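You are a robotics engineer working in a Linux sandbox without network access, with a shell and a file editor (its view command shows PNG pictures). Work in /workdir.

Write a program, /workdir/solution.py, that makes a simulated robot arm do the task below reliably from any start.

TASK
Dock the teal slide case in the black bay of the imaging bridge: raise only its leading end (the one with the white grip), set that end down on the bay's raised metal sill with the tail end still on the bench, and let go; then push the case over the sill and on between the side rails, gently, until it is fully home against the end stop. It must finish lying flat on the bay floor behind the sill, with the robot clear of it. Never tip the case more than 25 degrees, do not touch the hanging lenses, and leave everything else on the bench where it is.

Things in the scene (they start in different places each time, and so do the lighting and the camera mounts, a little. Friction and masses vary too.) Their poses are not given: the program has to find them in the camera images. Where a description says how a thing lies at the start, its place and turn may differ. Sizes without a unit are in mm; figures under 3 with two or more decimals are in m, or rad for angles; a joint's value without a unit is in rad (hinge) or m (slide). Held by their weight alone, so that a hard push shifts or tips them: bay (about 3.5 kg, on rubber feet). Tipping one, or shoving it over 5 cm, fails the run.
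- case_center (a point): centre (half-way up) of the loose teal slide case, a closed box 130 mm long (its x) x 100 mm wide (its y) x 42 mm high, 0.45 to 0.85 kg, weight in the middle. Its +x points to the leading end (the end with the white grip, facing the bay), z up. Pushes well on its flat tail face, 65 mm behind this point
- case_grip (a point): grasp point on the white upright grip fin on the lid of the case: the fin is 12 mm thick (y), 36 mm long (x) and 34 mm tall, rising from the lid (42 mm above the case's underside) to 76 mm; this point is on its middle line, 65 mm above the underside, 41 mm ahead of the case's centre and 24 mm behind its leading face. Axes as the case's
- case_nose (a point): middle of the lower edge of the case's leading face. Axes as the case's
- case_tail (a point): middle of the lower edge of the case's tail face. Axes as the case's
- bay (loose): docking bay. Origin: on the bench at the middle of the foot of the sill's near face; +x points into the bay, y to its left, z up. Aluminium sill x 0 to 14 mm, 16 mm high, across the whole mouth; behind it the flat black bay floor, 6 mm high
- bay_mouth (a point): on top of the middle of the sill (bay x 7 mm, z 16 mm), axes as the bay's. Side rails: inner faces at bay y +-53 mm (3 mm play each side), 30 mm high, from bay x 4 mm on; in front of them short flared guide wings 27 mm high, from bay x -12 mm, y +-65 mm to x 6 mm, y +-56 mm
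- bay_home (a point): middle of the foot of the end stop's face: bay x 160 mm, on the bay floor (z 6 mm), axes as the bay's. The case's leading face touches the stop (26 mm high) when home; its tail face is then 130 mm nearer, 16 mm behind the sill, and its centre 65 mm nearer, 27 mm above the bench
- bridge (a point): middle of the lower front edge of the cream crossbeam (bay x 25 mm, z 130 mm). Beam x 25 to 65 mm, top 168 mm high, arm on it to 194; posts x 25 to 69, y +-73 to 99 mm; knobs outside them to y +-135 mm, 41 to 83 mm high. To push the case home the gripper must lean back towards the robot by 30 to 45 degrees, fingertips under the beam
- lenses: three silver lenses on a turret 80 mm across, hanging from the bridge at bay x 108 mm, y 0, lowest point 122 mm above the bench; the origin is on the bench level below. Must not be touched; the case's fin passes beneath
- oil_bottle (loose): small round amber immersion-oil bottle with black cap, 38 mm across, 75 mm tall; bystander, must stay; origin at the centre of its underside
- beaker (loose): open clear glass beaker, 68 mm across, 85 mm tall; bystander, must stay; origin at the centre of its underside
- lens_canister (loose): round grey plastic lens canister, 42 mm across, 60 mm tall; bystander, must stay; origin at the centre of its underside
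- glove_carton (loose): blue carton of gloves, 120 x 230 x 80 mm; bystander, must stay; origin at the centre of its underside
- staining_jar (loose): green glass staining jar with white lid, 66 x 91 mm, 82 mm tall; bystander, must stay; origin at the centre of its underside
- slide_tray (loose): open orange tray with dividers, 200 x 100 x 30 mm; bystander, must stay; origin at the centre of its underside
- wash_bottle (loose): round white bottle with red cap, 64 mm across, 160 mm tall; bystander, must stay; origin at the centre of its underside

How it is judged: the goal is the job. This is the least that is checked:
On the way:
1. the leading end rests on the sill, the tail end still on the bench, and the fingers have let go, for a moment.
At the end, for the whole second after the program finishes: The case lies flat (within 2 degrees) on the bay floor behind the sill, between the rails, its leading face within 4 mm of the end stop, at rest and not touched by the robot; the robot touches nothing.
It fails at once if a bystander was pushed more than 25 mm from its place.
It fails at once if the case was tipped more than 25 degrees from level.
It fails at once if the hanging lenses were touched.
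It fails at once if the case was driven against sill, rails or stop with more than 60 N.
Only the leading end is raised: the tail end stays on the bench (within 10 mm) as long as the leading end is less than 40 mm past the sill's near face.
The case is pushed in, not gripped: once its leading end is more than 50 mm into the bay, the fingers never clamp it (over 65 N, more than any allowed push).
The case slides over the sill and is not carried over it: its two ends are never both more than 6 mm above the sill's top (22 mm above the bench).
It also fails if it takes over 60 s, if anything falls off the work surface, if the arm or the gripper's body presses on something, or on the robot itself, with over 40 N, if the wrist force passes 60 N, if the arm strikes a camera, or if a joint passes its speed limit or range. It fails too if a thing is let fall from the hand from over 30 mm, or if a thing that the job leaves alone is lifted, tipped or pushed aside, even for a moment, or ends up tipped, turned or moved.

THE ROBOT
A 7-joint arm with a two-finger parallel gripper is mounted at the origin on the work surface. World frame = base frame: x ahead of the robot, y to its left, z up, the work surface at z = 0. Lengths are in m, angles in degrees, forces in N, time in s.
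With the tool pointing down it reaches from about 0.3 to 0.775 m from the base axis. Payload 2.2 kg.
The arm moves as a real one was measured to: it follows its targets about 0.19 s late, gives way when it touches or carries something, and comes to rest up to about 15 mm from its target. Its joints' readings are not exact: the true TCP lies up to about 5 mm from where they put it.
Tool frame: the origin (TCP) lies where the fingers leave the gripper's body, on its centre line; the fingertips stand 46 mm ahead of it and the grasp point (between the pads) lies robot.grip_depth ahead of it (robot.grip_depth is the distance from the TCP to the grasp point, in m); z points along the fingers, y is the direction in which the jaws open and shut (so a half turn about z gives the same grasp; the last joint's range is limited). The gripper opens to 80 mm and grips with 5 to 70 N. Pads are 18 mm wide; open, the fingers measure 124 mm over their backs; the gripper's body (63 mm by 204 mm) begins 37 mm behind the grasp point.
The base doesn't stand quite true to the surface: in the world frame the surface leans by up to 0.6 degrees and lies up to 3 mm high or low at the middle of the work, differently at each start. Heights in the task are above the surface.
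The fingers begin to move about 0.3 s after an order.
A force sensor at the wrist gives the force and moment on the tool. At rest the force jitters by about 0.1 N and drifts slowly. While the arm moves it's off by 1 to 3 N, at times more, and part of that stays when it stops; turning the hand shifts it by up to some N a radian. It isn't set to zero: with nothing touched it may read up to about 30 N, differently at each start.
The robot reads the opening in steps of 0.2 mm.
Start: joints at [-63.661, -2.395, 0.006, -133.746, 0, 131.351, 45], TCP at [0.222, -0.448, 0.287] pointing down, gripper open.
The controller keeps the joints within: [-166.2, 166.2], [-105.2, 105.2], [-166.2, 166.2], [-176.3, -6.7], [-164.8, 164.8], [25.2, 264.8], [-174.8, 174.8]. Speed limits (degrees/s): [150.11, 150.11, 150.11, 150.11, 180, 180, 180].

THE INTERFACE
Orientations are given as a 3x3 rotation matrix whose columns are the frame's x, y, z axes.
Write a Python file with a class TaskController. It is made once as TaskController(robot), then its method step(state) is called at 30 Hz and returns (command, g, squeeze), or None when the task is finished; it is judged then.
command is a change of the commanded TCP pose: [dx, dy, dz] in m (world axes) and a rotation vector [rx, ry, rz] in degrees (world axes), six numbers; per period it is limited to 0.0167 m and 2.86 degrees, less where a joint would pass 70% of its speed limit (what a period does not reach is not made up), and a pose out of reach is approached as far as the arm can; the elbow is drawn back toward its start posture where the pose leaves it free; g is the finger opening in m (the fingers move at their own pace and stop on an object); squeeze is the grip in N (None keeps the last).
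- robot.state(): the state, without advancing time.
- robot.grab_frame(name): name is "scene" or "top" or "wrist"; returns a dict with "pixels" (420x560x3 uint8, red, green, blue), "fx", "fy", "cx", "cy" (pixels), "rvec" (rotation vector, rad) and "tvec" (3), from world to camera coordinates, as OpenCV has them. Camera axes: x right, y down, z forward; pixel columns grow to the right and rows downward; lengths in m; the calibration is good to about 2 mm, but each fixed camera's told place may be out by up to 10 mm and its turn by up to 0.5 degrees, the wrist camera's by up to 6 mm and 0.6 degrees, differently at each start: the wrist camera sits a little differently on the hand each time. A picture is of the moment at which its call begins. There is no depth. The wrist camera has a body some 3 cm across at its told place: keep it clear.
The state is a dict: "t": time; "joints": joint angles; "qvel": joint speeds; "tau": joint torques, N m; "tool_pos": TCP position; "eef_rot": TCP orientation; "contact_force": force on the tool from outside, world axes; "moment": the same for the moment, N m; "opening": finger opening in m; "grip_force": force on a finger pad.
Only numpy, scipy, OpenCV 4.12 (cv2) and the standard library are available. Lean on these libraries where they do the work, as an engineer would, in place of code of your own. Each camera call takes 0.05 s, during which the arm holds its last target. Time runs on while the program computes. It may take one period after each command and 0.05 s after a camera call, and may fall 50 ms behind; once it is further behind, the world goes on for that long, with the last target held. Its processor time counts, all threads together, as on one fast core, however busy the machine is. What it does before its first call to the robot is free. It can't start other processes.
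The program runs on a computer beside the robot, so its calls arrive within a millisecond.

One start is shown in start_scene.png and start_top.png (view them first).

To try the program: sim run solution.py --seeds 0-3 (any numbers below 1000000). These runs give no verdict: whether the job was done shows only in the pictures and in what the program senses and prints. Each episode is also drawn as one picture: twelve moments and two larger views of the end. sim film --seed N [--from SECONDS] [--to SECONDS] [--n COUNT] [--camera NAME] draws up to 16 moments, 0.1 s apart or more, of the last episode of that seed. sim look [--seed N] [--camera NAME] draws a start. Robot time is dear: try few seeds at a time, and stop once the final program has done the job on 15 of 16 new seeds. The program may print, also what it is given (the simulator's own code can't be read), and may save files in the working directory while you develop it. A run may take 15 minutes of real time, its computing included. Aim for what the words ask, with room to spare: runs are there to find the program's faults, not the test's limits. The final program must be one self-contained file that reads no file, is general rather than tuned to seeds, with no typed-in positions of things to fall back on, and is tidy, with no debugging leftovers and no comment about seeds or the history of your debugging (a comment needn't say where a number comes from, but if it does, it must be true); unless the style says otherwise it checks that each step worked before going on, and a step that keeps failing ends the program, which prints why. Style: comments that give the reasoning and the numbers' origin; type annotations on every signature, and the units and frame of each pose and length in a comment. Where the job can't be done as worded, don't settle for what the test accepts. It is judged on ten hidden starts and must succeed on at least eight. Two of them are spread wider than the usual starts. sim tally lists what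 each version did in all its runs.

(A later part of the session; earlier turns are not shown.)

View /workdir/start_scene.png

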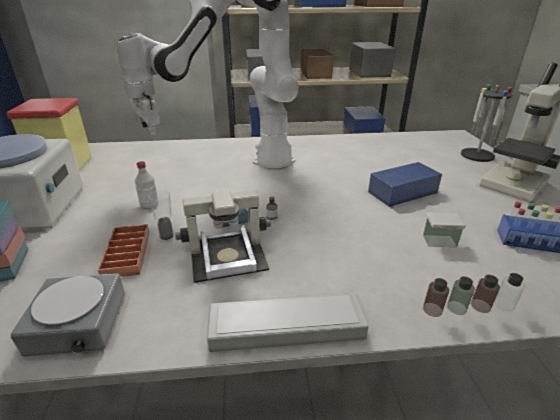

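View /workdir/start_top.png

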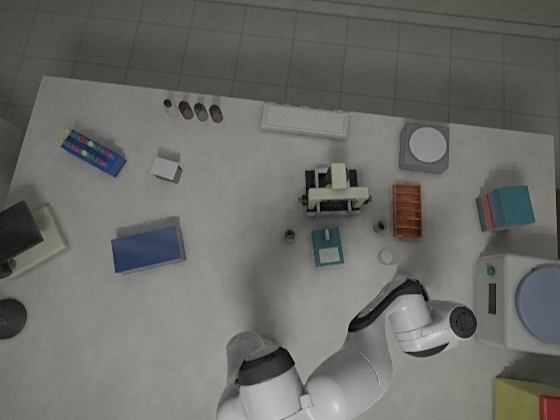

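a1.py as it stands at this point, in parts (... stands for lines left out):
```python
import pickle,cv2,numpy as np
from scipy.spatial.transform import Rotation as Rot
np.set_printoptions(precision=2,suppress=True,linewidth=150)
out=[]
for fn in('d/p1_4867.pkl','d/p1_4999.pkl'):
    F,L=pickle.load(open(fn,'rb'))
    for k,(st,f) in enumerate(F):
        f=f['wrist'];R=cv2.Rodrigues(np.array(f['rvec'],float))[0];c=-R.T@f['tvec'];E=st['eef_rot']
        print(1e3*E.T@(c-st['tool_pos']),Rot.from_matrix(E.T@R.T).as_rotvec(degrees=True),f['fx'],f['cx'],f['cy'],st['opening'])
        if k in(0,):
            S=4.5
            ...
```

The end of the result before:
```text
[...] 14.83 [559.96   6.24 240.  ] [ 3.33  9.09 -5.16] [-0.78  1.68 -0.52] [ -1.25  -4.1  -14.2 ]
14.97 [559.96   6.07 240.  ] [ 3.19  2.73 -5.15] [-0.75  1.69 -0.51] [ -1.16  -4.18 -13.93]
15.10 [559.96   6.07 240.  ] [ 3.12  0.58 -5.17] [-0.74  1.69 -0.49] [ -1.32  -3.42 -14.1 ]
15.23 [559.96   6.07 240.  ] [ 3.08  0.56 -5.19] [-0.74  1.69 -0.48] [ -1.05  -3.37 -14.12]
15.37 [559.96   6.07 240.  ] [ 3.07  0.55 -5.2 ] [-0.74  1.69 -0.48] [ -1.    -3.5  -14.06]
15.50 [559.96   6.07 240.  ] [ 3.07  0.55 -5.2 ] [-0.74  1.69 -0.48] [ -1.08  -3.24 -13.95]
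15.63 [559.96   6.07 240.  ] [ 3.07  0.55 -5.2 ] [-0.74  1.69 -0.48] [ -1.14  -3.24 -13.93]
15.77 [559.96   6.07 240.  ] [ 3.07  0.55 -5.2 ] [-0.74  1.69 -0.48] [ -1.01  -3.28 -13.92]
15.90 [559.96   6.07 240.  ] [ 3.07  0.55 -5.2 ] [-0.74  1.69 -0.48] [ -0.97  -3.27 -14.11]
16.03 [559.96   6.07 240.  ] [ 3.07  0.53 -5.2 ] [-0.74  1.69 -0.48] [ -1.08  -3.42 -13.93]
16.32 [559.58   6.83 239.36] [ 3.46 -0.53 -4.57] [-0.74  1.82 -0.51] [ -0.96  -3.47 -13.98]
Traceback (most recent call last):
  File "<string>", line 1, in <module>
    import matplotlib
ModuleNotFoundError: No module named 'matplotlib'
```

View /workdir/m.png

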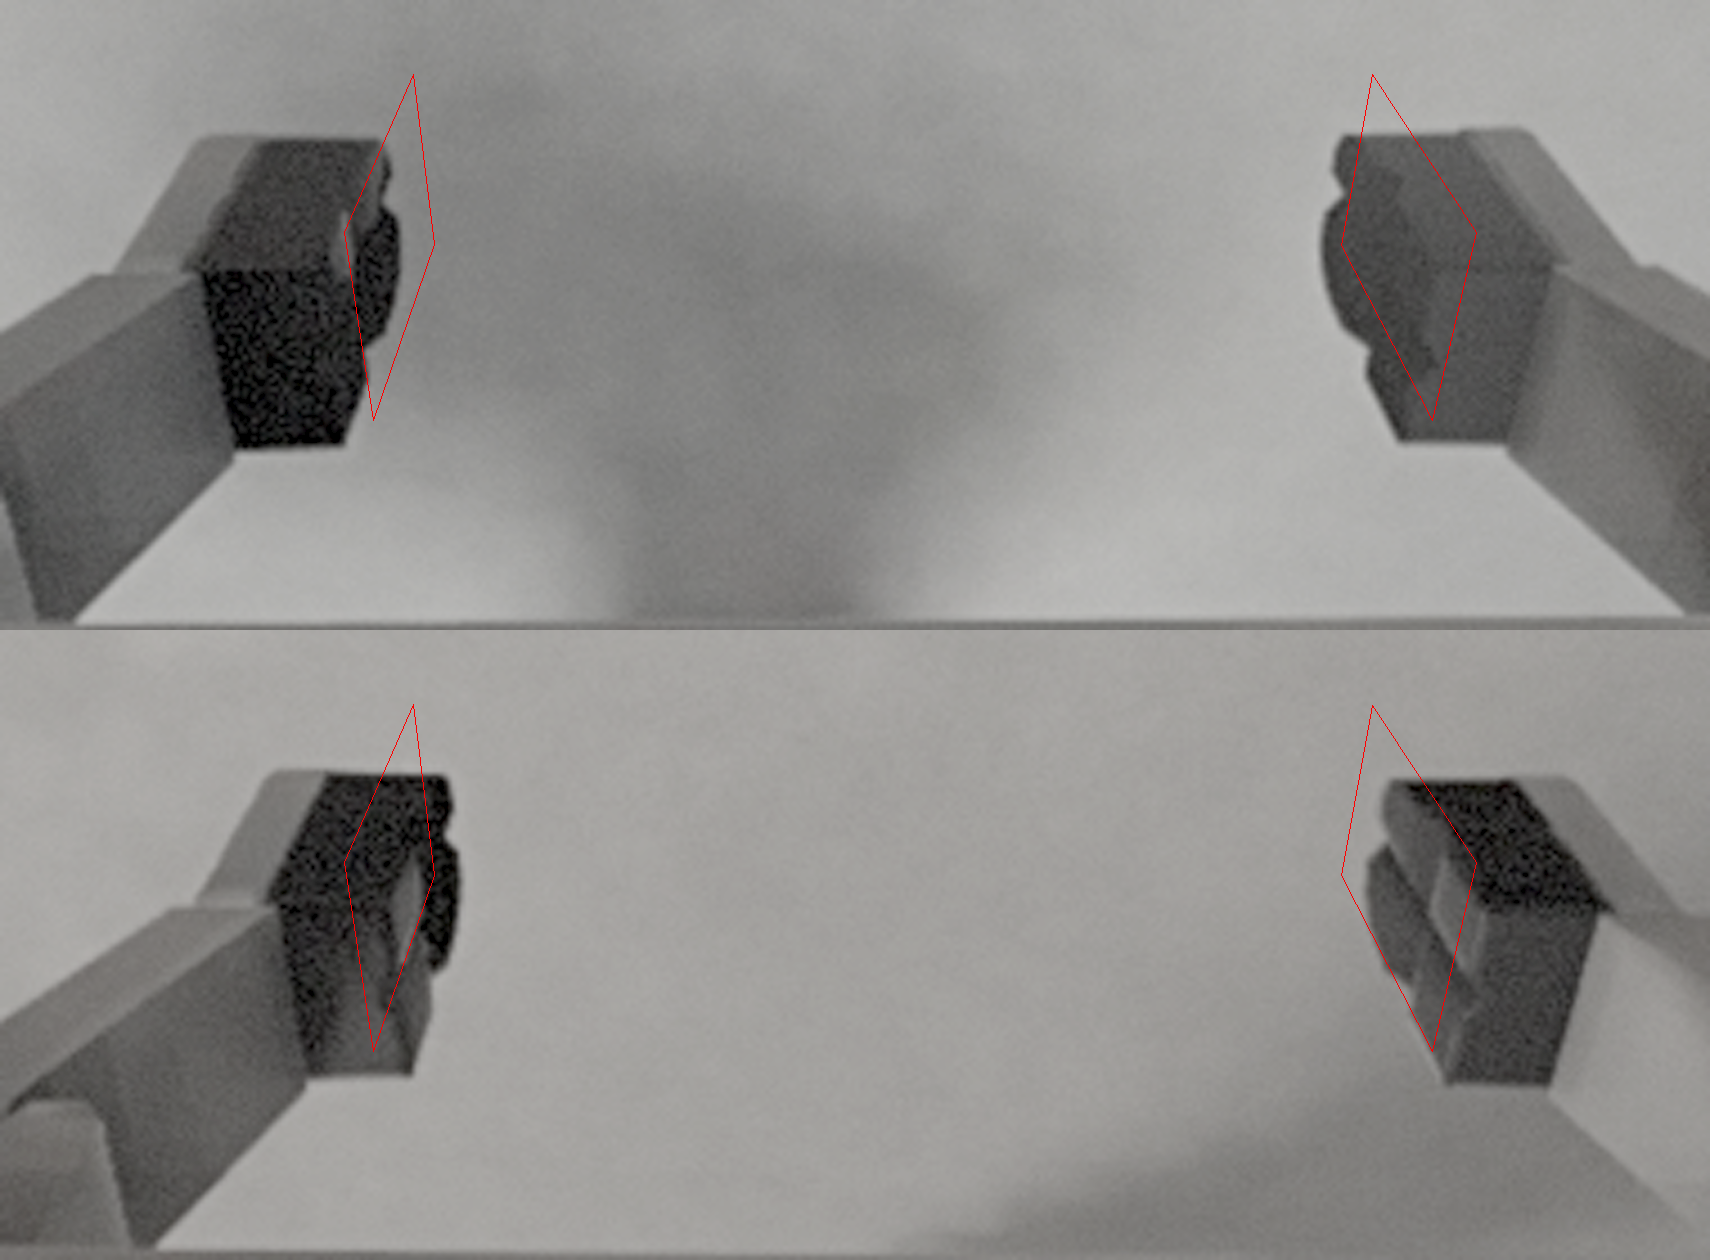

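```bash
cd /workdir; cat > vis.py <<'E'
"""Dock the teal slide case in the bay of the imaging bridge.

Plan: find the case roughly from above; survey case and bay with the wrist
camera; raise the leading end by its fin, line it up and set it on the sill;
let go; push the tail face until the end stop is felt; withdraw and look.

Conventions: lengths in m, angles in rad, forces in N, times in s, unless a
comment says otherwise. A pose is a 4x4 matrix from a thing's own frame to the
world (robot base) frame, unless a comment names another parent. Own frames:
  bay   as in the task: origin at the foot of the sill, x into the bay, z up
  case  origin at the middle of the tail's lower edge, x to the nose, z up
  hand  the tool's axes, with the origin at the grasp point between the pads
"""

from collections import deque
from collections.abc import Callable, Generator, Sequence
from dataclasses import dataclass
from itertools import combinations, product
from typing import Any

import cv2
import numpy as np
from numpy.typing import ArrayLike
from scipy.ndimage import map_coordinates
from scipy.optimize import least_squares
from scipy.spatial.transform import Rotation

Array = np.ndarray
Pose = np.ndarray
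Command = tuple[Array, float, float]
Motion = Generator[Command, None, Any]  # yields one command per control period

# Sizes from the task description (m, each in its thing's own frame).
CASE_LENGTH, CASE_WIDTH, CASE_HEIGHT = 0.130, 0.100, 0.042
FIN_GRIP = (CASE_LENGTH - 0.024, 0.0, 0.065)
FIN_THICKNESS = 0.012
SILL_DEPTH, SILL_HEIGHT = 0.014, 0.016
FLOOR_HEIGHT = 0.006
RAIL_Y, RAIL_HEIGHT = 0.053, 0.030
STOP_X, STOP_HEIGHT = 0.160, 0.026
HOME_X = STOP_X - CASE_LENGTH  # bay x of the tail face when the case is home
PAD_HALF = 0.0088  # pads are 18 mm wide and end 8.6 mm past the grasp point
REACH = (0.3, 0.775)  # from the base axis


class StepFailed(Exception):
    """A step did not work; the message says why."""


# ---------------------------------------------------------------- geometry

def pose(position: ArrayLike = (0, 0, 0), rotvec: ArrayLike = (0, 0, 0)) -> Pose:
    """Pose from a position (m) and a rotation vector (rad) in the parent frame."""
    result = np.eye(4)
    result[:3, :3] = cv2.Rodrigues(np.array(rotvec, float))[0]
    result[:3, 3] = position
    return result


def transform(frame: Pose, points: ArrayLike) -> Array:
    """Points (..., 3; m) given in a frame, expressed in that frame's parent."""
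    return np.asarray(points) @ frame[:3, :3].T + frame[:3, 3]


def relative(parent: Pose, child: Pose) -> Pose:
    """The child's pose in the parent's frame."""
    return np.linalg.solve(parent, child)


def turn_between(start: Pose, end: Pose) -> Array:
    """Shortest rotation vector (rad, world axes) from one orientation to another."""
    return Rotation.from_matrix(end[:3, :3] @ start[:3, :3].T).as_rotvec()


def heading(frame: Pose) -> float:
    """Direction (rad) of a frame's x axis about its parent's z axis."""
    return float(np.arctan2(frame[1, 0], frame[0, 0]))


# -------------------------------------------------------------- perception

class View:
    """One picture, and the world pose of the camera as the robot tells it."""

    def __init__(self, frame: dict[str, Any]) -> None:
        self.camera = np.linalg.inv(pose(np.ravel(frame["tvec"]), frame["rvec"]))
        self.focal = np.array([frame["fx"], frame["fy"]])  # px
        self.centre = np.array([frame["cx"], frame["cy"]])  # px
        pixels = cv2.GaussianBlur(np.asarray(frame["pixels"], np.float32), (0, 0), 0.7)
        red, green, blue = cv2.split(pixels)
        cyan = (green + blue) / 2
        # Both channels are ratios, so the lighting's strength drops out. The 15
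        # grey levels keep noise in black areas from passing for colour.
        self.teal = (cyan - red - abs(green - blue) / 2) / (cyan + 15)
        self.dark = -np.sqrt(green / np.median(green))
        self.hidden = np.zeros(red.shape, np.uint8)  # 1 where no edge can be trusted

    def project(self, points: Array, camera: Pose) -> Array:
        """Pixels (column, row) of points (m) given in the camera pose's parent frame."""
        local = transform(np.linalg.inv(camera), points)
        return local[..., :2] / np.maximum(local[..., 2:], 1e-3) * self.focal + self.centre

    def on_plane(self, pixels: Array, camera: Pose, height: float) -> Array:
        """World points (m) where the pixels' rays meet the plane z = height."""
        rays = np.c_[(pixels - self.centre) / self.focal, np.ones(len(pixels))] @ camera[:3, :3].T
        return camera[:3, 3] + rays * (height - camera[2, 3]) / rays[:, 2:]

    def hide_fingers(self, camera: Pose, opening: float) -> None:
        """Mask both fingers; camera is in the hand frame, opening in m."""
        for side in (-1, 1):
            # A finger is 46 mm long and up to 22 mm thick; 2 to 3 mm are added all round.
            across = side * (opening / 2 + np.array([-0.002, 0.025]))
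            box = np.array(list(product((-0.012, 0.012), across, (-0.04, 0.011))))
            outline = cv2.convexHull(self.project(box, camera).astype(np.int32))
            cv2.fillConvexPoly(self.hidden, outline, 1)


def sample(image: Array, pixels: Array, outside: float = np.nan) -> Array:
    """Bilinear image values at pixels (..., 2)."""
    return map_coordinates(image, [pixels[..., 1], pixels[..., 0]], float, order=1, cval=outside)


@dataclass
class Edges:
    """Points on a thing's edges (m, own frame), with two unit directions for each."""

    points: Array
    along: Array
    outward: Array  # the side on which the image channel falls


def edges(segments: Sequence[tuple[ArrayLike, ArrayLike, ArrayLike]], spacing: float) -> Edges:
    """Sample (start, end, outward) segments about every `spacing` m."""
    rows = []
    for start, end, outward in np.array(segments, float):
        length = np.linalg.norm(end - start)
        for point in np.linspace(start, end, round(length / spacing) + 1):
            rows.append((point, (end - start) / length, outward / np.linalg.norm(outward)))
    return Edges(*np.swapaxes(rows, 0, 1))


def bay_edges(spacing: float = 0.004) -> Edges:
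    """The rim of the bay's dark inside: top inner edges of sill, end stop and rails."""
    y = RAIL_Y - 0.01  # the corners, where the metal mirrors itself, are left out
    segments = [((SILL_DEPTH, -y, SILL_HEIGHT), (SILL_DEPTH, y, SILL_HEIGHT), (-1, 0, 0)),
                ((STOP_X, -y, STOP_HEIGHT), (STOP_X, y, STOP_HEIGHT), (1, 0, 0))]
    for side in (-1, 1):
        segments.append(((SILL_DEPTH + 0.01, side * RAIL_Y, RAIL_HEIGHT),
                         (STOP_X - 0.01, side * RAIL_Y, RAIL_HEIGHT), (0, side, 0)))
    return edges(segments, spacing)


def case_edges(eye: Array) -> Edges:
    """The case's outline from `eye` (m, case frame): where a seen face meets an unseen one."""
    half = np.array([CASE_LENGTH, CASE_WIDTH, CASE_HEIGHT]) / 2
    centre = half * (1, 0, 1)
    segments = []
    for a, b in combinations(np.vstack([np.eye(3), -np.eye(3)]), 2):
        seen_a, seen_b = (n @ (eye - centre - n * half) > 0 for n in (a, b))
        if a @ b == 0 and seen_a != seen_b:
            middle = centre + (a + b) * half
            reach = np.cross(a, b) * (half - 0.005)  # short of the rounded corners
            segments.append((middle - reach, middle + reach, a + b))
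    return edges(segments, 0.004)


def pad_edges(opening: float) -> Edges:
    """The straight parts of the black pads' outline, as the wrist camera sees them."""
    h = PAD_HALF
    segments = []
    for side in (-1, 1):
        face, near, far = side * (opening / 2 + np.array([0, 0.0015, 0.0055]))
        segments += [((h, near, h), (h, far, h), (1, 0, 1)),
                     ((-h, near, -h), (-h, far, -h), (-1, 0, -1)),
                     ((-h, face, 0.001 - h), (-h, face, 0.005 - h), (0, -side, 0))]
    return edges(segments, 0.0004)


@dataclass
class Sighting:
    """Edges to be found in one channel of one view."""

    name: str
    view: View
    channel: Array
    model: Edges
    camera: Callable[[Array], Pose]  # fit parameters -> camera pose in the model's frame

    def pixels(self, params: Array, shift: ArrayLike = 0.0) -> Array:
        """Where the model's points, moved by `shift` (m, own frame), should appear."""
        return self.view.project(self.model.points + shift, self.camera(params))

    def match(self, params: Array, radius: float) -> tuple[Array, Array, Array]:
        """Search `radius` px across each edge: found pixels, image normals, validity."""
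        expected = self.pixels(params)
        normal = (self.pixels(params, 1e-4 * self.model.along) - expected)[:, ::-1] * (1, -1)
        outward = self.pixels(params, 1e-4 * self.model.outward) - expected
        normal *= (np.sign(np.sum(normal * outward, 1)) / np.linalg.norm(normal, axis=1))[:, None]
        offsets = np.arange(-radius, radius + 0.01, 0.2)
        line = expected[:, None] + offsets[:, None] * normal[:, None]
        fall = (sample(self.channel, line - normal[:, None])
                - sample(self.channel, line + normal[:, None]))
        best = np.nan_to_num(fall).argmax(1)
        index = np.arange(len(best))
        valid = ((fall[index, best] > 0.06)  # above the image noise in both channels
                 & (best > 0) & (best < len(offsets) - 1)
                 & ~sample(self.view.hidden, line, 1).any(1))
        return line[index, best], normal, valid


def fit(sightings: Sequence[Sighting], spread: ArrayLike, radii: Sequence[float]) -> Array:
    """Parameters that lay the models on the image edges.

    They start at zero and are held there softly, each by its expected `spread`.
    Matching and solving alternate while the search radius (px) shrinks.
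    """
    spread = np.asarray(spread, float)

    def misfits(params: Array) -> list[Array]:
        return [np.sum((s.pixels(params) - found) * normal, 1)[valid]
                for s, (found, normal, valid) in zip(sightings, matches)]

    def residuals(scaled: Array) -> Array:
        return np.concatenate([*misfits(scaled * spread), scaled])

    def loss(squares: Array) -> Array:
        """Cauchy loss for the edges, some of which are wrong; plain for the priors."""
        rho = np.array([np.log1p(squares), 1 / (1 + squares), -1 / (1 + squares) ** 2])
        priors = slice(-len(spread), None)
        rho[0, priors], rho[1, priors], rho[2, priors] = squares[priors], 1, 0
        return rho

    solution = np.zeros(len(spread))
    for radius in radii:
        matches = [s.match(solution * spread, radius) for s in sightings]
        solution = least_squares(residuals, solution, loss=loss, f_scale=radius / 4,
                                 ftol=1e-4, max_nfev=20).x
    for sighting, misfit in zip(sightings, misfits(solution * spread)):
        # Fingers, fin and the picture's border may hide much of an outline,
        # but a wrong pose matches only by chance.
        share = np.sum(abs(misfit) < 1.5) / len(sighting.model.points)
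        DBG(sighting, solution * spread, misfit, share)  #DBG
        if share < 0.35:
            raise StepFailed(f"only {share:.0%} of the {sighting.name}'s outline was found")
    return solution * spread


def find_case(view: View, camera: Pose) -> Pose:
    """Rough pose of the case: the teal patch within reach that has the lid's size."""
    mask = cv2.morphologyEx((view.teal > 0.16).astype(np.uint8), cv2.MORPH_CLOSE, np.ones((3, 3)))
    best, least = None, 0.06  # m: sum of the errors in length and width
    for contour in cv2.findContours(mask, cv2.RETR_EXTERNAL, cv2.CHAIN_APPROX_SIMPLE)[0]:
        outline = view.on_plane(contour[:, 0], camera, CASE_HEIGHT)[:, :2]
        corners = cv2.boxPoints(cv2.minAreaRect(outline.astype(np.float32)))
        short, long = sorted(np.diff(corners[:3], axis=0), key=np.linalg.norm)
        error = abs(np.linalg.norm(long) - CASE_LENGTH) + abs(np.linalg.norm(short) - CASE_WIDTH)
        centre = corners.mean(0)
        if error < least and REACH[0] < np.linalg.norm(centre) < REACH[1]:
            # The bay opens towards the robot, so the nose is the far end.
            ahead = long * np.sign(long @ centre)
            best, least = pose((*centre, 0), (0, 0, np.arctan2(ahead[1], ahead[0]))), error
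    if best is None:
        raise StepFailed("no teal patch of the case's size is in view")
    return best @ pose((-CASE_LENGTH / 2, 0, 0))


def find_bay(view: View, camera: Pose, case: Pose) -> Pose:
    """Rough pose of the bay: where, ahead of the case, its rim has most contrast."""
    model = bay_edges(spacing=0.015)
    # Candidate origins (m, case frame); the grid is finer than a rail is wide.
    origins = np.mgrid[CASE_LENGTH:CASE_LENGTH + 0.15:0.004, -0.1:0.1:0.004, 0:1].reshape(3, -1).T
    eye = relative(case, camera)
    best, most = case, -np.inf
    for yaw in np.radians(np.arange(-45, 46, 3)):
        turned = pose(rotvec=(0, 0, yaw))
        probes = [transform(turned, model.points + d * model.outward) for d in (-0.004, 0.004)]
        inner, outer = (sample(view.dark, view.project(origins[:, None] + p, eye)) for p in probes)
        # Clipped, so that many fair edges count for more than a few strong ones.
        score = np.clip(np.nan_to_num(inner - outer), -0.2, 0.2).mean(1)
        if score.max() > most:
            best, most = case @ pose(origins[score.argmax()], (0, 0, yaw)), score.max()
    return best


class WristCamera:
    """Measures poses in wrist pictures, correcting the camera's told place on the hand.

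    That place may be 6 mm out, twice the play between the rails. The pads are
    always in view and their place on the hand is known, so they pin it down.
    """

    # Expected mount error (m, rad): half of the 6 mm and 0.6 degrees allowed.
    MOUNT_SPREAD = [0.003] * 3 + [0.005] * 3

    def __init__(self, view: View, hand: Pose, opening: float) -> None:
        """Calibrate from a view of the open pads in front of the light bench."""
        self.pad_view = view
        self.pad_model = pad_edges(opening)
        self.told = relative(hand, view.camera)  # told camera pose in the hand frame
        self.mount = np.eye(4)  # true camera pose in the told camera's frame
        # The pads are small, so first try every shift (m, hand frame) on a grid.
        shifts = np.mgrid[(slice(-0.008, 0.0081, 0.001),) * 3].reshape(3, -1).T
        probes = [self.pad_model.points + d * self.pad_model.outward for d in (-0.0007, 0.0007)]
        inner, outer = (sample(view.dark, view.project(p - shifts[:, None], self.told))
                        for p in probes)
        shift = shifts[np.clip(np.nan_to_num(inner - outer), -0.3, 0.3).mean(1).argmax()]
        self.mount = relative(self.told, pose(shift) @ self.told)
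        self.mount = self._mounted(fit([self._pads()], self.MOUNT_SPREAD, (6, 3)))

    def _mounted(self, params: Array) -> Pose:
        return self.mount @ pose(params[:3], params[3:6])

    def _pads(self) -> Sighting:
        def camera(params: Array) -> Pose:
            return self.told @ self._mounted(params)

        return Sighting("gripper", self.pad_view, self.pad_view.dark, self.pad_model, camera)

    def picture(self, frame: dict[str, Any], opening: float) -> View:
        """A wrist view with the fingers, `opening` m apart, masked."""
        view = View(frame)
        view.hide_fingers(self.told @ self.mount, opening)
        return view

    def survey(self, views: Sequence[View], case: Pose, bay: Pose) -> tuple[Pose, Pose]:
        """Refine the poses of case and bay, which stand on one plane, and the mount."""
        case_in_bay = relative(bay, case)

        def bay_at(params: Array) -> Pose:
            return bay @ pose(params[6:9], params[9:12])

        def case_at(params: Array) -> Pose:
            return bay_at(params) @ case_in_bay @ pose((*params[12:14], 0), (0, 0, params[14]))

        def seen_from(view: View, thing: Callable[[Array], Pose]) -> Callable[[Array], Pose]:
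            def camera(params: Array) -> Pose:
                return relative(thing(params), view.camera @ self._mounted(params))

            return camera

        sightings = [self._pads()]
        for view in views:
            outline = case_edges(relative(case, view.camera @ self.mount)[:3, 3])
            sightings += [Sighting("case", view, view.teal, outline, seen_from(view, case_at)),
                          Sighting("bay", view, view.dark, bay_edges(), seen_from(view, bay_at))]
        # Places (m) and headings (rad) are all but free; the bench leans under 0.6 degrees.
        spread = self.MOUNT_SPREAD + [0.01, 0.01, 0.005, 0.005, 0.005, 0.1] + [0.01, 0.01, 0.1]
        params = fit(sightings, spread, (8, 4, 3))
        self.mount = self._mounted(params)
        return case_at(params), bay_at(params)

    def track_case(self, view: View, guess: Pose) -> Pose:
        """Full pose of the case, from a guess good to some mm and a few degrees."""
        camera = relative(guess, view.camera @ self.mount)
        centre = pose((CASE_LENGTH / 2, 0, CASE_HEIGHT / 2))

        def moved(params: Array) -> Pose:
            return centre @ pose(params[:3], params[3:]) @ np.linalg.inv(centre)

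        def camera_at(params: Array) -> Pose:
            return relative(moved(params), camera)

        sighting = Sighting("case", view, view.teal, case_edges(camera[:3, 3]), camera_at)
        return guess @ moved(fit([sighting], [0.005] * 3 + [0.02, 0.05, 0.05], (24, 10, 4, 3)))
E
cat > dbg.py <<'E'
import pickle
np.set_printoptions(precision=2,suppress=True,linewidth=170)
OV=[]
def DBG(s,params,misfit,share):
    OV.append((s,params));
    if VERB: print('   ',s.name,'share %.2f med %.2f mad %.2f'%(share,np.median(misfit),np.median(abs(misfit))))
VERB=False
def P(T): return '%s %s'%(T[:3,3]*1e3,Rotation.from_matrix(T[:3,:3]).as_euler('xyz',degrees=True))
E
cat > a2.py <<'E'
exec(open('vis.py').read());exec(open('dbg.py').read())
import time
def hand(st):
    T=np.eye(4);T[:3,:3]=st['eef_rot'];T[:3,3]=st['tool_pos'];return T@pose((0,0,.0374))
for fn in('d/p1_4867.pkl','d/p1_4999.pkl'):
  F,L=pickle.load(open(fn,'rb'))
  v=View(F[0][1]['top']);print('top',P(find_case(v,v.camera)))
  for ks in([1],[3],[4],[5],[6],[1,5],[3,4,5],[1,3,4,5,6]):
    VERB=len(ks)==5
    t=time.process_time()
    W=WristCamera(View(F[0][1]['wrist']),hand(F[0][0]),F[0][0]['opening']);m0=W.mount
    V=[W.picture(F[k][1]['wrist'],.08) for k in ks];t1=time.process_time()
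    try:
      c0=find_case(V[0],V[0].camera@W.mount);b0=find_bay(V[0],V[0].camera@W.mount,c0);t2=time.process_time()
      c,b=W.survey(V,c0,b0)
    except StepFailed as e: print(ks,e);continue
    print(ks,'case',P(c),'bay',P(b),'mount',P(W.mount),'t %.2f %.2f %.2f'%(t1-t,t2-t1,time.process_time()-t2))
  print('pads only',P(m0),'rough',P(c0),P(b0))
  VERB=False
  for v in V: print(P(W.track_case(v,c)))
E
OMP_NUM_THREADS=1 python3 a2.py
```

```text
top [398.02  70.24   0.  ] [0.   0.   6.14]
[1] case [410.04  57.76  -0.3 ] [-0.01 -0.19  4.82] bay [593.83  86.38   0.3 ] [-0.02 -0.18  8.3 ] mount [ 2.42 -1.96  0.19] [0.21 0.1  0.17] t 0.06 0.21 0.06
[3] case [407.6   54.74  -6.93] [-0.36 -0.26  5.2 ] bay [566.12  83.4   -6.29] [-0.37 -0.24  8.17] mount [ 1.99 -1.81  0.11] [0.29 0.28 0.09] t 0.06 0.22 0.06
[4] case [410.31  58.05  -0.81] [-0.02 -0.22  4.88] bay [574.72  83.74  -0.16] [-0.03 -0.22  8.46] mount [ 2.43 -1.94  0.19] [0.22 0.09 0.15] t 0.06 0.22 0.04
[5] case [409.5   59.18  -0.33] [-0.07 -0.2   5.02] bay [594.04  88.63   0.3 ] [-0.08 -0.19  8.26] mount [ 2.37 -1.96  0.21] [0.2  0.11 0.15] t 0.06 0.21 0.05
[6] case [409.4   60.37  -0.68] [ 0.09 -0.3   5.13] bay [594.22  90.17   0.31] [ 0.07 -0.3   8.18] mount [ 2.5  -1.83  0.12] [0.28 0.05 0.16] t 0.06 0.20 0.05
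[1, 5] case [409.49  58.84  -0.48] [ 0.22 -0.1   5.84] bay [593.26  90.93  -0.12] [ 0.21 -0.11  9.31] mount [-0.38 -1.33  0.26] [ 0.47  1.26 -0.32] t 0.06 0.20 0.08
[3, 4, 5] case [409.37  59.23  -0.66] [ 0.46 -0.17  5.5 ] bay [559.95  84.27  -0.14] [ 0.45 -0.19  9.04] mount [ 0.61 -1.5   0.22] [ 0.41  0.88 -0.08] t 0.06 0.21 0.09
    gripper share 0.67 med -0.03 mad 0.08
    gripper share 0.50 med 0.18 mad 0.27
    case share 0.96 med 0.06 mad 0.34
    bay share 0.62 med -0.25 mad 0.31
    case share 0.62 med 0.42 mad 0.43
    bay share 0.49 med -0.23 mad 0.59
    case share 0.95 med -0.24 mad 0.31
    bay share 0.55 med -0.46 mad 0.56
    case share 0.76 med -0.04 mad 0.35
    bay share 0.75 med 0.13 mad 0.41
    case share 0.51 med -0.12 mad 0.96
    bay share 0.39 med 1.11 mad 1.32
[1, 3, 4, 5, 6] case [409.38  60.84  -0.93] [ 0.94 -0.11  5.45] bay [593.63  91.33  -0.38] [ 0.94 -0.16  8.95] mount [ 0.06 -1.78  0.51] [0.38 1.28 0.08] t 0.07 0.20 0.19
pads only [ 2.42 -2.32  0.36] [0.   0.08 0.14] rough [410.58  57.62   0.  ] [0.   0.   4.98] [586.52  89.     0.  ] [0.   0.   7.98]
[409.87  60.9   -1.65] [ 0.87 -0.76  5.28]
[408.23  56.61  -8.35] [-1.66 -0.81  5.8 ]
[409.26  60.16   0.53] [0.51 0.28 5.42]
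[409.3   60.37  -0.72] [ 0.84 -0.04  5.62]
[412.09  60.63  -0.67] [-0.56  0.79  5.8 ]
top [413.44  94.94   0.  ] [  0.    0.  -24.7]
[1] case [408.52  95.18  -1.41] [  0.04  -0.28 -26.16] bay [544.59  38.37  -0.69] [-0.04 -0.28 -9.62] mount [-2.25 -3.24 -1.86] [ 0.24 -0.14 -0.33] t 0.07 0.21 0.04
[3] case [408.5   96.17  -0.66] [ -0.19  -0.17 -26.18] bay [577.6   32.23  -0.19] [-0.23 -0.11 -9.01] mount [-2.47 -3.55 -1.67] [ 0.06 -0.03 -0.34] t 0.05 0.20 0.04
[4] case [409.55  95.93  -1.63] [  0.21  -0.15 -26.1 ] bay [559.34  36.58  -1.16] [ 0.15 -0.21 -9.45] mount [-1.97 -3.3  -1.92] [ 0.22 -0.25 -0.3 ] t 0.05 0.21 0.04
[5] case [408.45  97.4   -0.5 ] [  0.14  -0.28 -26.29] bay [577.76  34.41   0.41] [ 0.05 -0.3  -9.28] mount [-2.12 -3.15 -1.94] [ 0.29 -0.18 -0.3 ] t 0.06 0.26 0.05
[6] case [409.42  98.05   0.23] [  0.22   0.39 -26.08] bay [581.89  36.45  -0.92] [ 0.32  0.31 -9.07] mount [-1.84 -4.13 -1.47] [-0.24 -0.32 -0.29] t 0.07 0.26 0.09
[1, 5] case [407.94  97.09  -0.54] [  0.39  -0.3  -25.46] bay [542.77  42.13   0.29] [ 0.29 -0.4  -8.63] mount [-4.99 -2.89 -1.55] [ 0.35  1.06 -0.68] t 0.06 0.26 0.08
[3, 4, 5] case [408.29  96.72  -0.46] [  0.56  -0.09 -25.41] bay [577.72  35.76   0.  ] [ 0.51 -0.26 -8.34] mount [-4.67 -3.1  -1.59] [ 0.25  0.86 -0.73] t 0.07 0.27 0.10
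    gripper share 0.67 med 0.01 mad 0.22
    gripper share 0.50 med 0.02 mad 0.42
    case share 0.87 med 0.22 mad 0.36
    bay share 0.46 med 0.16 mad 0.23
    case share 0.76 med 0.24 mad 0.44
    bay share 0.48 med 0.57 mad 0.60
    case share 0.81 med -0.05 mad 0.22
    bay share 0.51 med -0.15 mad 0.23
    case share 0.68 med 0.18 mad 0.33
    bay share 0.41 med -0.07 mad 0.26
    case share 0.65 med -0.07 mad 0.59
    bay share 0.33 med -1.39 mad 1.45
[1, 3, 4, 5, 6] only 33% of the bay's outline was found
pads only [-2.13 -3.71 -1.66] [-0.   -0.15 -0.26] rough [409.29  95.61   0.  ] [  0.     0.   -26.17] [547.44  36.65   0.  ] [ 0.    0.   -8.17]
[410.17  95.42  -3.38] [  0.52  -1.55 -26.23]
[408.67  96.49  -0.44] [  0.9    0.21 -26.23]
[410.34  96.36  -2.3 ] [  0.53  -0.27 -26.07]
[409.27  97.64  -0.73] [  0.93   0.13 -26.09]
[408.75  98.46   0.36] [  0.49   0.33 -26.05]
```

```bash
cd /workdir; python3 - <<'E'
s=open('vis.py').read()
s=s.replace('''        score = np.clip(np.nan_to_num(inner - outer), -0.2, 0.2).mean(1)
''','''        contrast = np.clip(np.nan_to_num(inner - outer), -0.3, 0.3)
        contrast[inner < -0.7] = 0  # the floor is under half as bright as the bench
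        # The rails look alike all along, so the sill counts as much as all the rest.
        score = contrast[:, on_sill].mean(1) + contrast[:, ~on_sill].mean(1)
''').replace('''    model = bay_edges(spacing=0.015)
''','''    model = bay_edges(spacing=0.015)
    on_sill = model.outward[:, 0] < 0
''')
open('vis.py','w').write(s)
E
OMP_NUM_THREADS=1 python3 a2.py | grep -E '^\[[0-9, ]+\]|rough'
cat > ctl.py <<'E'


# ------------------------------------------------------------------ motion

PERIOD = 1 / 30
LAG_PERIODS = 6  # the arm follows its targets about 0.19 s late
TRIM_GAIN = 2.5  # 1/s; about 0.5 / lag, as quick as an integrator gets without ringing
TURN_SPEED = 1.3  # rad/s; the interface allows 1.5
FREE_SPEED, NEAR_SPEED = 0.25, 0.08  # m/s: in the open, and close to things
BUMP_FORCE = 20.0  # N; a third of what is allowed, twice the heaviest case's weight


class Arm:
    """Moves the hand along paths and watches the wrist force.

    Joint friction leaves the arm up to 15 mm from its target, so each command
    also feeds back a share of the gap to where the hand should be by now.
    """

    def __init__(self, state: dict[str, Any], grip_depth: float) -> None:
        self.grip_depth = grip_depth  # m, from the TCP to the grasp point
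        self.forces: deque[Array] = deque(maxlen=3)  # N, world axes; smoothed over 0.1 s
        self.sense(state)
        self.zero = self.forces[0]
        self.targets = deque([self.hand] * LAG_PERIODS, maxlen=LAG_PERIODS)
        self.jaws = self.opening  # ordered opening, m
        # N: ample for the 5 N on the fin, yet the case can swivel and keep its tail down.
        self.squeeze = 30.0

    def sense(self, state: dict[str, Any]) -> None:
        """Take in this period's readings."""
        tool = pose(state["tool_pos"])
        tool[:3, :3] = state["eef_rot"]
        self.hand = tool @ pose((0, 0, self.grip_depth))
        self.opening = float(state["opening"])
        self.forces.append(np.array(state["contact_force"]))

    def tare(self) -> None:
        """Call the present force zero: the sensor has an offset, and it drifts."""
        self.zero = np.mean(self.forces, 0)

    def force(self, frame: Pose) -> Array:
        """Force on the hand since the last tare (N, in the frame's axes)."""
        return (np.mean(self.forces, 0) - self.zero) @ frame[:3, :3]

    def command(self, target: Pose) -> Command:
        """One period's command to make `target` the hand's new target."""
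        load = np.linalg.norm(self.force(self.hand))
        if load > 1.5 * BUMP_FORCE:
            raise StepFailed(f"the hand met an unexpected force of {load:.0f} N")
        due, last = self.targets[0], self.targets[-1]
        gain = TRIM_GAIN * PERIOD
        turn = turn_between(last, target) + gain * turn_between(self.hand, due)
        shift = (target - last + gain * (due - self.hand))[:3, 3]
        shift -= np.cross(turn, self.grip_depth * target[:3, 2])  # commands turn about the TCP
        self.targets.append(target)
        return np.r_[shift, np.degrees(turn)], self.jaws, self.squeeze

    def halt(self) -> Motion:
        """Stop on contact: take back the targets' lead and stop trimming into the obstacle."""
        yield self.command(self.targets[0])
        self.targets.extend([self.hand] * LAG_PERIODS)

    def move(self, goal: Pose, speed: float, until: Callable[[], bool] | None = None,
             turn: Array | None = None) -> Motion:
        """Go straight to a hand pose at up to `speed` (m/s); True if `until` cut it short.

        `turn` (rotation vector, rad, world axes) replaces the shortest way round.
        """
        start = self.targets[-1]
        shift = (goal - start)[:3, 3]
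        turn = turn_between(start, goal) if turn is None else turn
        # In slow moves, turning moves the far end of a held case no faster than the hand.
        turn_speed = min(TURN_SPEED, speed / CASE_LENGTH)
        # The smooth-step profile peaks at 1.5 times its mean speed.
        duration = 1.5 * max(np.linalg.norm(shift) / speed, np.linalg.norm(turn) / turn_speed, 0.2)
        for u in np.linspace(0, 1, round(duration / PERIOD) + 1)[1:]:
            share = u * u * (3 - 2 * u)
            target = pose(rotvec=share * turn) @ start
            target[:3, 3] = start[:3, 3] + share * shift
            yield self.command(target)
            if until and until():
                yield from self.halt()
                return True
        return False

    def wait(self, duration: float) -> Motion:
        """Hold the target for `duration` s."""
        for _ in range(round(duration / PERIOD)):
            yield self.command(self.targets[-1])

    def settle(self, tolerance: float = 0.001) -> Motion:
        """Give the hand up to 1.5 s to come within `tolerance` (m) of its target."""
        yield from self.wait(0.3)
        for _ in range(round(1.2 / PERIOD)):
            gap = np.linalg.norm((self.targets[-1] - self.hand)[:3, 3])
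            angle = np.linalg.norm(turn_between(self.hand, self.targets[-1]))
            if max(gap, angle * CASE_LENGTH) < tolerance:
                return
            yield self.command(self.targets[-1])
        if gap > 0.01:
            raise StepFailed(f"the hand stays {gap * 1e3:.0f} mm from its target")

    def set_jaws(self, opening: float) -> Motion:
        """Order an opening (m) and wait until the fingers have stopped."""
        self.jaws = opening
        yield from self.wait(0.4)  # they start 0.3 s after the order
        for _ in range(15):
            before = self.opening
            yield from self.wait(0.13)
            if abs(self.opening - before) < 0.0005:  # readings come in steps of 0.2 mm
                return


# -------------------------------------------------------------------- task

TRIES = 3
WIDE, AROUND_FIN = 0.08, 0.044  # m: openings for looking, and for passing the fin
PUSH_OPENING = 0.024  # m: two fingertips keep the case square, well inside the rails
GRIP_LEAN = np.radians(10)  # keeps the gripper's body over 25 mm short of the crossbeam
# Bay x (m) of the nose: 10 mm short of the guide wings, and well on the 14 mm sill.
STAGING_X, SEATED_X = -0.022, 0.009
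CARRY_PITCH = np.arcsin((SILL_HEIGHT + 0.007) / CASE_LENGTH)  # nose 7 mm over the sill: 10 degrees
# Pushing: sliding a 0.85 kg case takes under 9 N, the 3.5 kg bay on rubber far more.
PUSH_SPEED, DOCK_SPEED = 0.025, 0.007  # m/s
STOP_FORCE = 12.0  # N


def hand_at(frame: Pose, point: ArrayLike, lean: float) -> Pose:
    """Hand pose at `point` (m, in frame), facing along its x, leaning back by `lean` (rad).

    The camera rides on the tool's +x side, which is turned towards the robot:
    on the far side it would strike the crossbeam.
    """
    return frame @ pose(point, (0, np.pi - lean, 0))


def raised_case(nose_x: float, y: float, pitch: float) -> Pose:
    """Pose of the case, tail on z = 0 and nose up by `pitch` (rad), in a frame on the bench."""
    return pose((nose_x - CASE_LENGTH * np.cos(pitch), y, 0), (0, -pitch, 0))


def pusher_at(bay: Pose, x: float, y: float) -> Pose:
    """Hand pose with the fingertips' leading edge on a tail face at bay (x, y) (m)."""
    # The case see-saws over the sill when its tail is near x = -60 mm. The pads'
    # friction would hold the tail down and stand the case up, so the fingertips,
    # which start half-way up the face, rise by the sill's height around there.
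    # The nose is over 50 mm in by then. The rise also takes them over the sill.
    z = CASE_HEIGHT / 2 + np.interp(x, (-0.074, -0.05), (0, SILL_HEIGHT))
    # A small lean at first keeps the camera some 30 mm off the bench; a large
    # one at the end keeps the gripper's body short of the bridge's posts.
    lean = np.radians(np.interp(x, (-0.074, 0), (34, 42)))
    return hand_at(bay, (x, y, z), lean) @ pose((PAD_HALF, 0, -PAD_HALF))


class TaskController:
    """Runs the job as one generator, a command for each call of step."""

    def __init__(self, robot: Any) -> None:
        self.robot = robot
        self.arm = Arm(robot.state(), robot.grip_depth)
        self.camera: WristCamera
        self.case: Pose  # as last seen
        self.bay: Pose
        self.job = self.run()

    def step(self, state: dict[str, Any]) -> Command | None:
        """The next command, or None when the job is done or given up."""
        self.arm.sense(state)
        try:
            return next(self.job, None)
        except StepFailed as failure:
            print(f"Stopped: {failure}.")
            return None

    def run(self) -> Motion:
        """The whole job; each step raises StepFailed if it cannot be made to work."""
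        yield from self.survey()
        yield from self.grip_fin()
        yield from self.raise_nose()
        yield from self.enter_mouth()
        yield from self.set_down()
        yield from self.check_seated()
        yield from self.dock()

    def picture(self) -> View:
        """A new wrist view."""
        return self.camera.picture(self.robot.grab_frame("wrist"), self.arm.opening)

    def look(self, measure: Callable[[], Any]) -> Motion:
        """Result of a camera measurement, which is repeated if it fails."""
        for _ in range(TRIES - 1):
            try:
                return measure()
            except StepFailed:
                yield from self.arm.wait(0.2)
        return measure()

    def see_case(self, guess: Pose) -> Motion:
        """Update the case's pose; gives its tail and nose points (m, bay frame)."""
        self.case = yield from self.look(lambda: self.camera.track_case(self.picture(), guess))
        return transform(relative(self.bay, self.case), [(0, 0, 0), (CASE_LENGTH, 0, 0)])

    def go_to_lookout(self) -> Motion:
        """Go to where the whole bay shows under the crossbeam, between the open fingers."""
        yield from self.arm.move(hand_at(self.bay, (-0.075, 0, 0.155), GRIP_LEAN), 0.15)
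        yield from self.arm.settle(0.003)

    def survey(self) -> Motion:
        """Find case and bay: from the top camera, then in a far and a near wrist view."""
        arm, grab = self.arm, self.robot.grab_frame

        def from_top() -> Pose:
            view = View(grab("top"))
            return find_case(view, view.camera)

        def from_far() -> View:
            view = self.picture()
            camera = view.camera @ self.camera.mount
            case = find_case(view, camera)
            self.case, self.bay = self.camera.survey([view], case, find_bay(view, camera, case))
            return view

        self.camera = yield from self.look(
            lambda: WristCamera(View(grab("wrist")), arm.hand, arm.opening))
        self.case = yield from self.look(from_top)
        # The bay faces roughly along the line from the base, and so does the case;
        # looking half-way between the two spares the last joint's range.
        centre = transform(self.case, (CASE_LENGTH / 2, 0, 0))
        yaw = (heading(self.case) + np.arctan2(centre[1], centre[0])) / 2
        # The fingertips stay some 35 mm above the bridge, the tallest thing on the way.
        overview = hand_at(pose(centre, (0, 0, yaw)), (0.045, 0, 0.24), 0)
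        # The last joint has room for the hand's half turn only anticlockwise.
        turn = turn_between(arm.hand, overview)
        if turn[2] < 0:
            turn *= 1 - 2 * np.pi / np.linalg.norm(turn)
        yield from arm.move(overview, FREE_SPEED, turn=turn)
        yield from arm.settle(0.003)
        arm.tare()
        far = yield from self.look(from_far)
        yield from self.go_to_lookout()
        # Two distances tell a turned camera from a shifted one.
        self.case, self.bay = yield from self.look(
            lambda: self.camera.survey([far, self.picture()], self.case, self.bay))

    def grip_fin(self) -> Motion:
        """Come down on the fin and close; the opening shows whether it is held."""
        arm = self.arm
        for _ in range(TRIES):
            arm.jaws = AROUND_FIN
            grip = hand_at(self.case, FIN_GRIP, GRIP_LEAN)
            # 40 mm back along the fingers, their tips are 20 mm above the fin.
            yield from arm.move(grip @ pose((0, 0, -0.04)), 0.15)
            yield from arm.move(grip, NEAR_SPEED)
            yield from arm.settle(0.0015)
            yield from self.see_case(self.case)  #DBG
            yield from arm.set_jaws(0)
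            held = abs(arm.opening - FIN_THICKNESS) < 0.003
            if not held:
                yield from arm.set_jaws(AROUND_FIN)
            yield from self.see_case(self.case)
            if held:
                return
        raise StepFailed("the fingers did not close on the fin")

    def carry(self, goal: Pose, speed: float, until: Callable[[], bool] | None = None) -> Motion:
        """Move the held case to a pose and look: gives tail and nose (m, bay frame)."""
        arm = self.arm
        in_hand = relative(arm.hand, self.case)
        arm.tare()
        yield from arm.move(goal @ np.linalg.inv(in_hand), speed, until)
        yield from arm.settle()
        return (yield from self.see_case(arm.hand @ in_hand))

    def raise_nose(self) -> Motion:
        """Swing the leading end up about the tail's lower edge."""
        goal = self.case @ pose(rotvec=(0, -CARRY_PITCH, 0))
        for _ in range(TRIES):
            tail, nose = yield from self.carry(goal, 0.025)
            if nose[2] > SILL_HEIGHT + 0.002 and tail[2] < 0.005:
                return
        raise StepFailed("the leading end did not rise above the sill with the tail down")

    def enter_mouth(self) -> Motion:
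        """Line the case up, its tail sliding on the bench, and bring the nose over the sill."""

        def caught() -> bool:
            return self.arm.force(self.bay)[0] < -9  # N; dragging the tail takes under half that

        # If a corner catches on a rail, try again one play's width (m) to either side.
        for y in (0, 0.003, -0.003):
            staging = self.bay @ raised_case(STAGING_X, y, CARRY_PITCH)
            for _ in range(TRIES):
                tail, nose = yield from self.carry(staging, 0.05)
                if abs(nose[1] - y) < 0.0015 and abs(tail[1] - y) < 0.003:
                    break
            else:
                raise StepFailed("the case could not be lined up with the bay")
            _, nose = yield from self.carry(
                self.bay @ raised_case(SEATED_X, y, CARRY_PITCH), 0.025, caught)
            if nose[0] > SEATED_X - 0.003:  # past the rails' ends at x = 4 mm
                return
        raise StepFailed("the case keeps catching at the bay's mouth")

    def set_down(self) -> Motion:
        """Lower the nose until the sill takes its weight, and let go."""

        def landed() -> bool:
            return self.arm.force(self.bay)[2] > 3.5  # N; the fin bears 2.7 to 5.1

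        nose = transform(relative(self.bay, self.case), (CASE_LENGTH, 0, 0))
        pitch = np.arcsin((SILL_HEIGHT - 0.003) / CASE_LENGTH)  # 3 mm too low, to be sure to land
        _, nose = yield from self.carry(self.bay @ raised_case(SEATED_X, nose[1], pitch),
                                        0.012, landed)
        if abs(nose[2] - SILL_HEIGHT) > 0.005:
            raise StepFailed(f"the nose came to rest {nose[2] * 1e3:.0f} mm up, not on the sill")
        yield from self.arm.set_jaws(AROUND_FIN)

    def check_seated(self) -> Motion:
        """Draw back and see that the case lies by itself with its nose on the sill."""
        yield from self.go_to_lookout()
        tail, nose = yield from self.see_case(self.case)
        if nose[0] < 0 or abs(nose[2] - tail[2] - SILL_HEIGHT) > 0.008:
            raise StepFailed("the leading end did not stay on the sill")

    def push(self, x: float, y: float) -> Motion:
        """Push from bay (x, y) (m) until something resists; gives the fingertips' last x, y."""
        arm = self.arm
        arm.tare()
        while x < HOME_X + 0.01 and arm.force(self.bay)[0] > -STOP_FORCE:
            x += PERIOD * np.interp(HOME_X - x, (0.004, 0.016), (DOCK_SPEED, PUSH_SPEED))
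            # Steer the tail to the centre line (at 1/s), but give way to the rails:
            # 2 mm/s for each N of side force beyond the sensor's 2 N of error.
            side = arm.force(self.bay)[1]
            y += PERIOD * (0.002 * (side - np.clip(side, -2, 2)) - y)
            yield arm.command(pusher_at(self.bay, x, y))
        yield from arm.halt()

    def dock(self) -> Motion:
        """Push the case home, withdraw, and look whether it lies flat against the stop."""
        arm = self.arm
        for _ in range(TRIES):
            arm.jaws = PUSH_OPENING
            tail = relative(self.bay, self.case)[:3, 3]
            x = tail[0] - 0.018  # the tilted face's top overhangs its foot by 6 mm
            start = pusher_at(self.bay, x, tail[1])
            yield from arm.move(self.outside(start), 0.15)
            yield from arm.move(start, NEAR_SPEED)
            yield from arm.settle(0.002)
            yield from self.push(x, tail[1])
            # Straight back first, so that the pads do not drag the tail upwards.
            back = pose(-0.015 * self.bay[:3, 0]) @ arm.hand
            yield from arm.move(back, 0.04)
            yield from arm.move(self.outside(back), 0.12)
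            arm.jaws = WIDE
            yield from self.go_to_lookout()
            tail, nose = yield from self.see_case(self.bay @ pose((HOME_X, 0, FLOOR_HEIGHT)))
            return

    def outside(self, hand: Pose) -> Pose:
        """The hand pose drawn back clear of the bridge and up above the case's tail."""
        local = relative(self.bay, hand)
        local[:3, 3] = min(local[0, 3] - 0.005, -0.05), local[1, 3], 0.075  # m, bay frame
        return self.bay @ local
E
cat > hook.py <<'E'

import pickle,os
np.set_printoptions(precision=1,suppress=True,linewidth=170)
_SH=[]
def DBG(s,params,misfit,share): _SH.append('%s %.2f/%.2f'%(s.name[0],share,np.median(abs(misfit)) if len(misfit) else -1))
def _P(T): return '%s %s'%(T[:3,3]*1e3,Rotation.from_matrix(T[:3,:3]).as_euler('xyz',degrees=True))
class _R:
    def __init__(s,r): s.r=r;s.F=[];s.grip_depth=r.grip_depth;s.st=None
    def state(s): return s.r.state()
    def grab_frame(s,n):
        f=s.r.grab_frame(n);s.F.append((n,s.st,f));return f
_T=TaskController
class TaskController(_T):
    def __init__(s,r):
        super().__init__(_R(r));s.L=[];s.ph='';s.S=[]
    def step(s,st):
        s.st=s.robot.st=st
        o=super().step(st)
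        s.L.append((st,s.ph,s.arm.hand,s.arm.targets[0],s.arm.force(np.eye(4))))
        if o is None or st['t']>59.5:
            J=np.array([l[0]['joints'] for l in s.L]);print('jmin',J.min(0),'jmax',J.max(0))
            n='d/r_%d.pkl'%int(abs(s.robot.F[1][2]['tvec'][0])*1e6);print(n)
            pickle.dump((s.robot.F,s.L,getattr(s,'bay',None),s.camera.mount,s.S),open(n,'wb'))
        return o
    def see_case(s,g):
        _SH.clear()
        r=yield from super().see_case(g)
        s.S.append((len(s.robot.F)-1,s.ph,g,s.case))
        print('%.1f %-12s tail'%(s.st['t'],s.ph),r[0]*1e3,'nose',r[1]*1e3,'rpy',Rotation.from_matrix(relative(s.bay,s.case)[:3,:3]).as_euler('xyz',degrees=True),'dfin',1e3*(transform(relative(g,s.case),FIN_GRIP)-FIN_GRIP),'F',s.arm.force(s.bay),_SH)
        return r
def _w(n):
    f=getattr(_T,n)
    def g(s,*a):
        s.ph=n
        r=yield from f(s,*a)
        if n=='survey': print('%.1f bay'%s.st['t'],_P(s.bay),'case',_P(relative(s.bay,s.case)),'mount',_P(s.camera.mount),_SH)
        if n=='push': print('%.1f push end'%s.st['t'],1e3*transform(relative(s.bay,s.arm.hand),(-PAD_HALF,0,PAD_HALF)),s.arm.force(s.bay));s.ph='after'
        return r
    setattr(TaskController,n,g)
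for _n in 'survey grip_fin raise_nose enter_mouth set_down check_seated dock push'.split(): _w(_n)
E
cat vis.py ctl.py hook.py > dev.py; sim run dev.py --seeds 2
```

```text
[1] case [410.11  57.74  -0.36] [-0.01 -0.2   4.81] bay [593.98  86.28   0.27] [-0.02 -0.2   8.37] mount [ 2.44 -1.98  0.21] [0.19 0.09 0.17] t 0.10 0.29 0.08
[3] case [407.33  55.19   0.86] [-0.06 -1.13  4.96] bay [588.72  87.01   4.46] [-0.13 -1.12  8.28] mount [ 2.42 -0.35 -0.58] [1.09 0.09 0.16] t 0.09 0.29 0.10
[4] case [410.31  58.06  -0.89] [-0.04 -0.21  4.9 ] bay [594.49  86.78  -0.23] [-0.05 -0.2   8.42] mount [ 2.38 -1.96  0.2 ] [0.2  0.11 0.15] t 0.07 0.30 0.05
[5] case [409.49  59.18  -0.33] [-0.07 -0.2   5.02] bay [594.03  88.67   0.29] [-0.09 -0.19  8.23] mount [ 2.36 -1.97  0.2 ] [0.2  0.12 0.14] t 0.07 0.29 0.06
[6] case [409.41  60.39  -0.7 ] [ 0.09 -0.31  5.13] bay [594.12  89.97   0.35] [ 0.08 -0.32  8.31] mount [ 2.52 -1.8   0.12] [0.29 0.05 0.17] t 0.08 0.30 0.05
[1, 5] case [409.57  58.83  -0.52] [ 0.21 -0.11  5.83] bay [593.36  90.9   -0.11] [ 0.2  -0.12  9.31] mount [-0.36 -1.37  0.28] [ 0.45  1.25 -0.31] t 0.09 0.29 0.08
[3, 4, 5] case [407.64  58.95  -0.47] [ 0.28 -0.89  5.5 ] bay [589.8   89.29   2.46] [ 0.23 -0.91  8.67] mount [ 0.61 -0.3  -0.35] [ 1.07  0.86 -0.12] t 0.08 0.28 0.14
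[1, 3, 4, 5, 6] only 34% of the bay's outline was found
pads only [ 2.42 -2.32  0.36] [0.   0.08 0.14] rough [410.58  57.62   0.  ] [0.   0.   4.98] [594.84  85.71   0.  ] [0.   0.   7.98]
[1] case [408.43  95.24  -1.48] [  0.02  -0.3  -26.16] bay [577.45  32.73  -0.52] [-0.06 -0.3  -9.5 ] mount [-2.28 -3.2  -1.87] [ 0.27 -0.12 -0.33] t 0.09 0.29 0.04
[3] case [408.51  96.14  -0.7 ] [ -0.2   -0.17 -26.15] bay [577.64  32.36  -0.21] [-0.25 -0.11 -9.07] mount [-2.5  -3.57 -1.68] [ 0.06 -0.02 -0.35] t 0.08 0.27 0.05
[4] case [409.43  95.93  -1.61] [  0.21  -0.21 -26.09] bay [578.27  33.23  -0.89] [ 0.14 -0.26 -9.38] mount [-2.   -3.21 -1.94] [ 0.27 -0.24 -0.3 ] t 0.07 0.29 0.05
[5] case [408.45  97.4   -0.5 ] [  0.14  -0.28 -26.29] bay [577.76  34.41   0.41] [ 0.05 -0.3  -9.28] mount [-2.12 -3.15 -1.94] [ 0.29 -0.18 -0.3 ] t 0.07 0.28 0.05
[6] case [409.42  98.05   0.23] [  0.22   0.39 -26.08] bay [581.89  36.45  -0.92] [ 0.32  0.31 -9.07] mount [-1.84 -4.13 -1.47] [-0.24 -0.32 -0.29] t 0.08 0.30 0.10
[1, 5] case [408.05  97.07  -0.59] [  0.42  -0.36 -25.47] bay [577.44  36.89   0.67] [ 0.3  -0.47 -8.64] mount [-4.94 -2.98 -1.58] [ 0.31  1.03 -0.67] t 0.08 0.28 0.09
[3, 4, 5] case [408.28  96.62  -0.46] [  0.54  -0.09 -25.39] bay [577.76  35.79  -0.  ] [ 0.49 -0.25 -8.44] mount [-4.67 -3.12 -1.59] [ 0.24  0.84 -0.75] t 0.07 0.25 0.12
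[1, 3, 4, 5, 6] only 26% of the bay's outline was found
pads only [-2.13 -3.71 -1.66] [-0.   -0.15 -0.26] rough [409.29  95.61   0.  ] [  0.     0.   -26.17] [577.87  35.07   0.  ] [  0.     0.   -11.17]
seed 2: ran (40.95 s, 0.35 s of it while the program computed)
  peaks (forces smoothed over 0.04 s; joint_speed as a share of its limit): {'wrist_N': 17.78, 'joint_speed': 0.67}
  printed:
    7.2 bay [579.5  36.3   0. ] [ 0.4 -0.1 -8.1] case [-177.2   35.5    0. ] [  0.    0.  -17.1] mount [-5.2 -3.3 -1. ] [ 0.   1.1 -0.8] ['g 0.67/0.20', 'g 0.67/0.20', 'c 0.97/0.21', 'b 0.86/0.39', 'g 0.67/0.20', 'c 0.93/0.38', 'b 0.72/0.45', 'c 0.84/0.26', 'b 0.66/0.48']
    10.0 grip_fin     tail [-176.9   34.5   -0.1] nose [-52.5  -3.2  -0.4] rpy [  0.8   0.1 -16.9] dfin [ 0.8 -1.5 -0.4] F [-0.3 -0.1 -0.1] ['c 0.53/0.22']
    10.9 grip_fin     tail [-177.    34.3   -0. ] nose [-52.1  -1.9  -0.6] rpy [  0.8   0.2 -16.2] dfin [ 0.1  1.1 -0.1] F [ 0.8 -0.1 -1.4] ['c 0.57/0.18']
    13.4 raise_nose   tail [-176.7   35.2    0.4] nose [-53.9  -0.9  23.1] rpy [  1.  -10.1 -16.4] dfin [ 0.2 -0.  -0. ] F [-1.4 -0.2 -3.2] ['c 0.56/0.19']
    16.1 enter_mouth  tail [-146.8    1.6    0.9] nose [-18.8   1.   23.8] rpy [ -0.  -10.1  -0.2] dfin [1.2 0.2 0.3] F [0.4 0.2 3.5] ['c 0.55/0.20']
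    19.4 enter_mouth  tail [-120.5   -0.1    0.6] nose [ 7.9 -0.  21.4] rpy [ 0.2 -9.2  0. ] dfin [-1.8 -0.1  0. ] F [-0.4  0.4  0.6] ['c 0.55/0.24']
    22.2 set_down     tail [-118.7    0.4    1.6] nose [10.3  1.2 17.6] rpy [ 0.1 -7.1  0.3] dfin [-0.6  0.2 -0. ] F [-4.7 -0.7 10.7] ['c 0.56/0.22']
    25.2 check_seated tail [-109.8    7.8    1.3] nose [19.2  3.3 16.9] rpy [ 0.6 -6.9 -2. ] dfin [ 8.9  2.8 -1.8] F [ 0.8 -0.   0.1] ['c 0.63/0.33']
    36.5 push end [28.5  1.  38.4] [-12.9   0.4  10.1]
    39.6 after        tail [27.6  1.6  9.1] nose [157.6   2.7   7. ] rpy [0.9 0.9 0.5] dfin [-1.3  1.4  1.3] F [-0.6  0.1 -0.4] ['c 0.90/0.46']
    jmin [ -63.7  -16.   -47.1 -160.4  -28.9  131.3 -134.6] jmax [  60.5   43.7    9.7 -130.1   20.2  222.    45. ]
    d/r_9349.pkl
seed 2 drawn, picture: /workdir/pics/film_4_2.png
1 run
```

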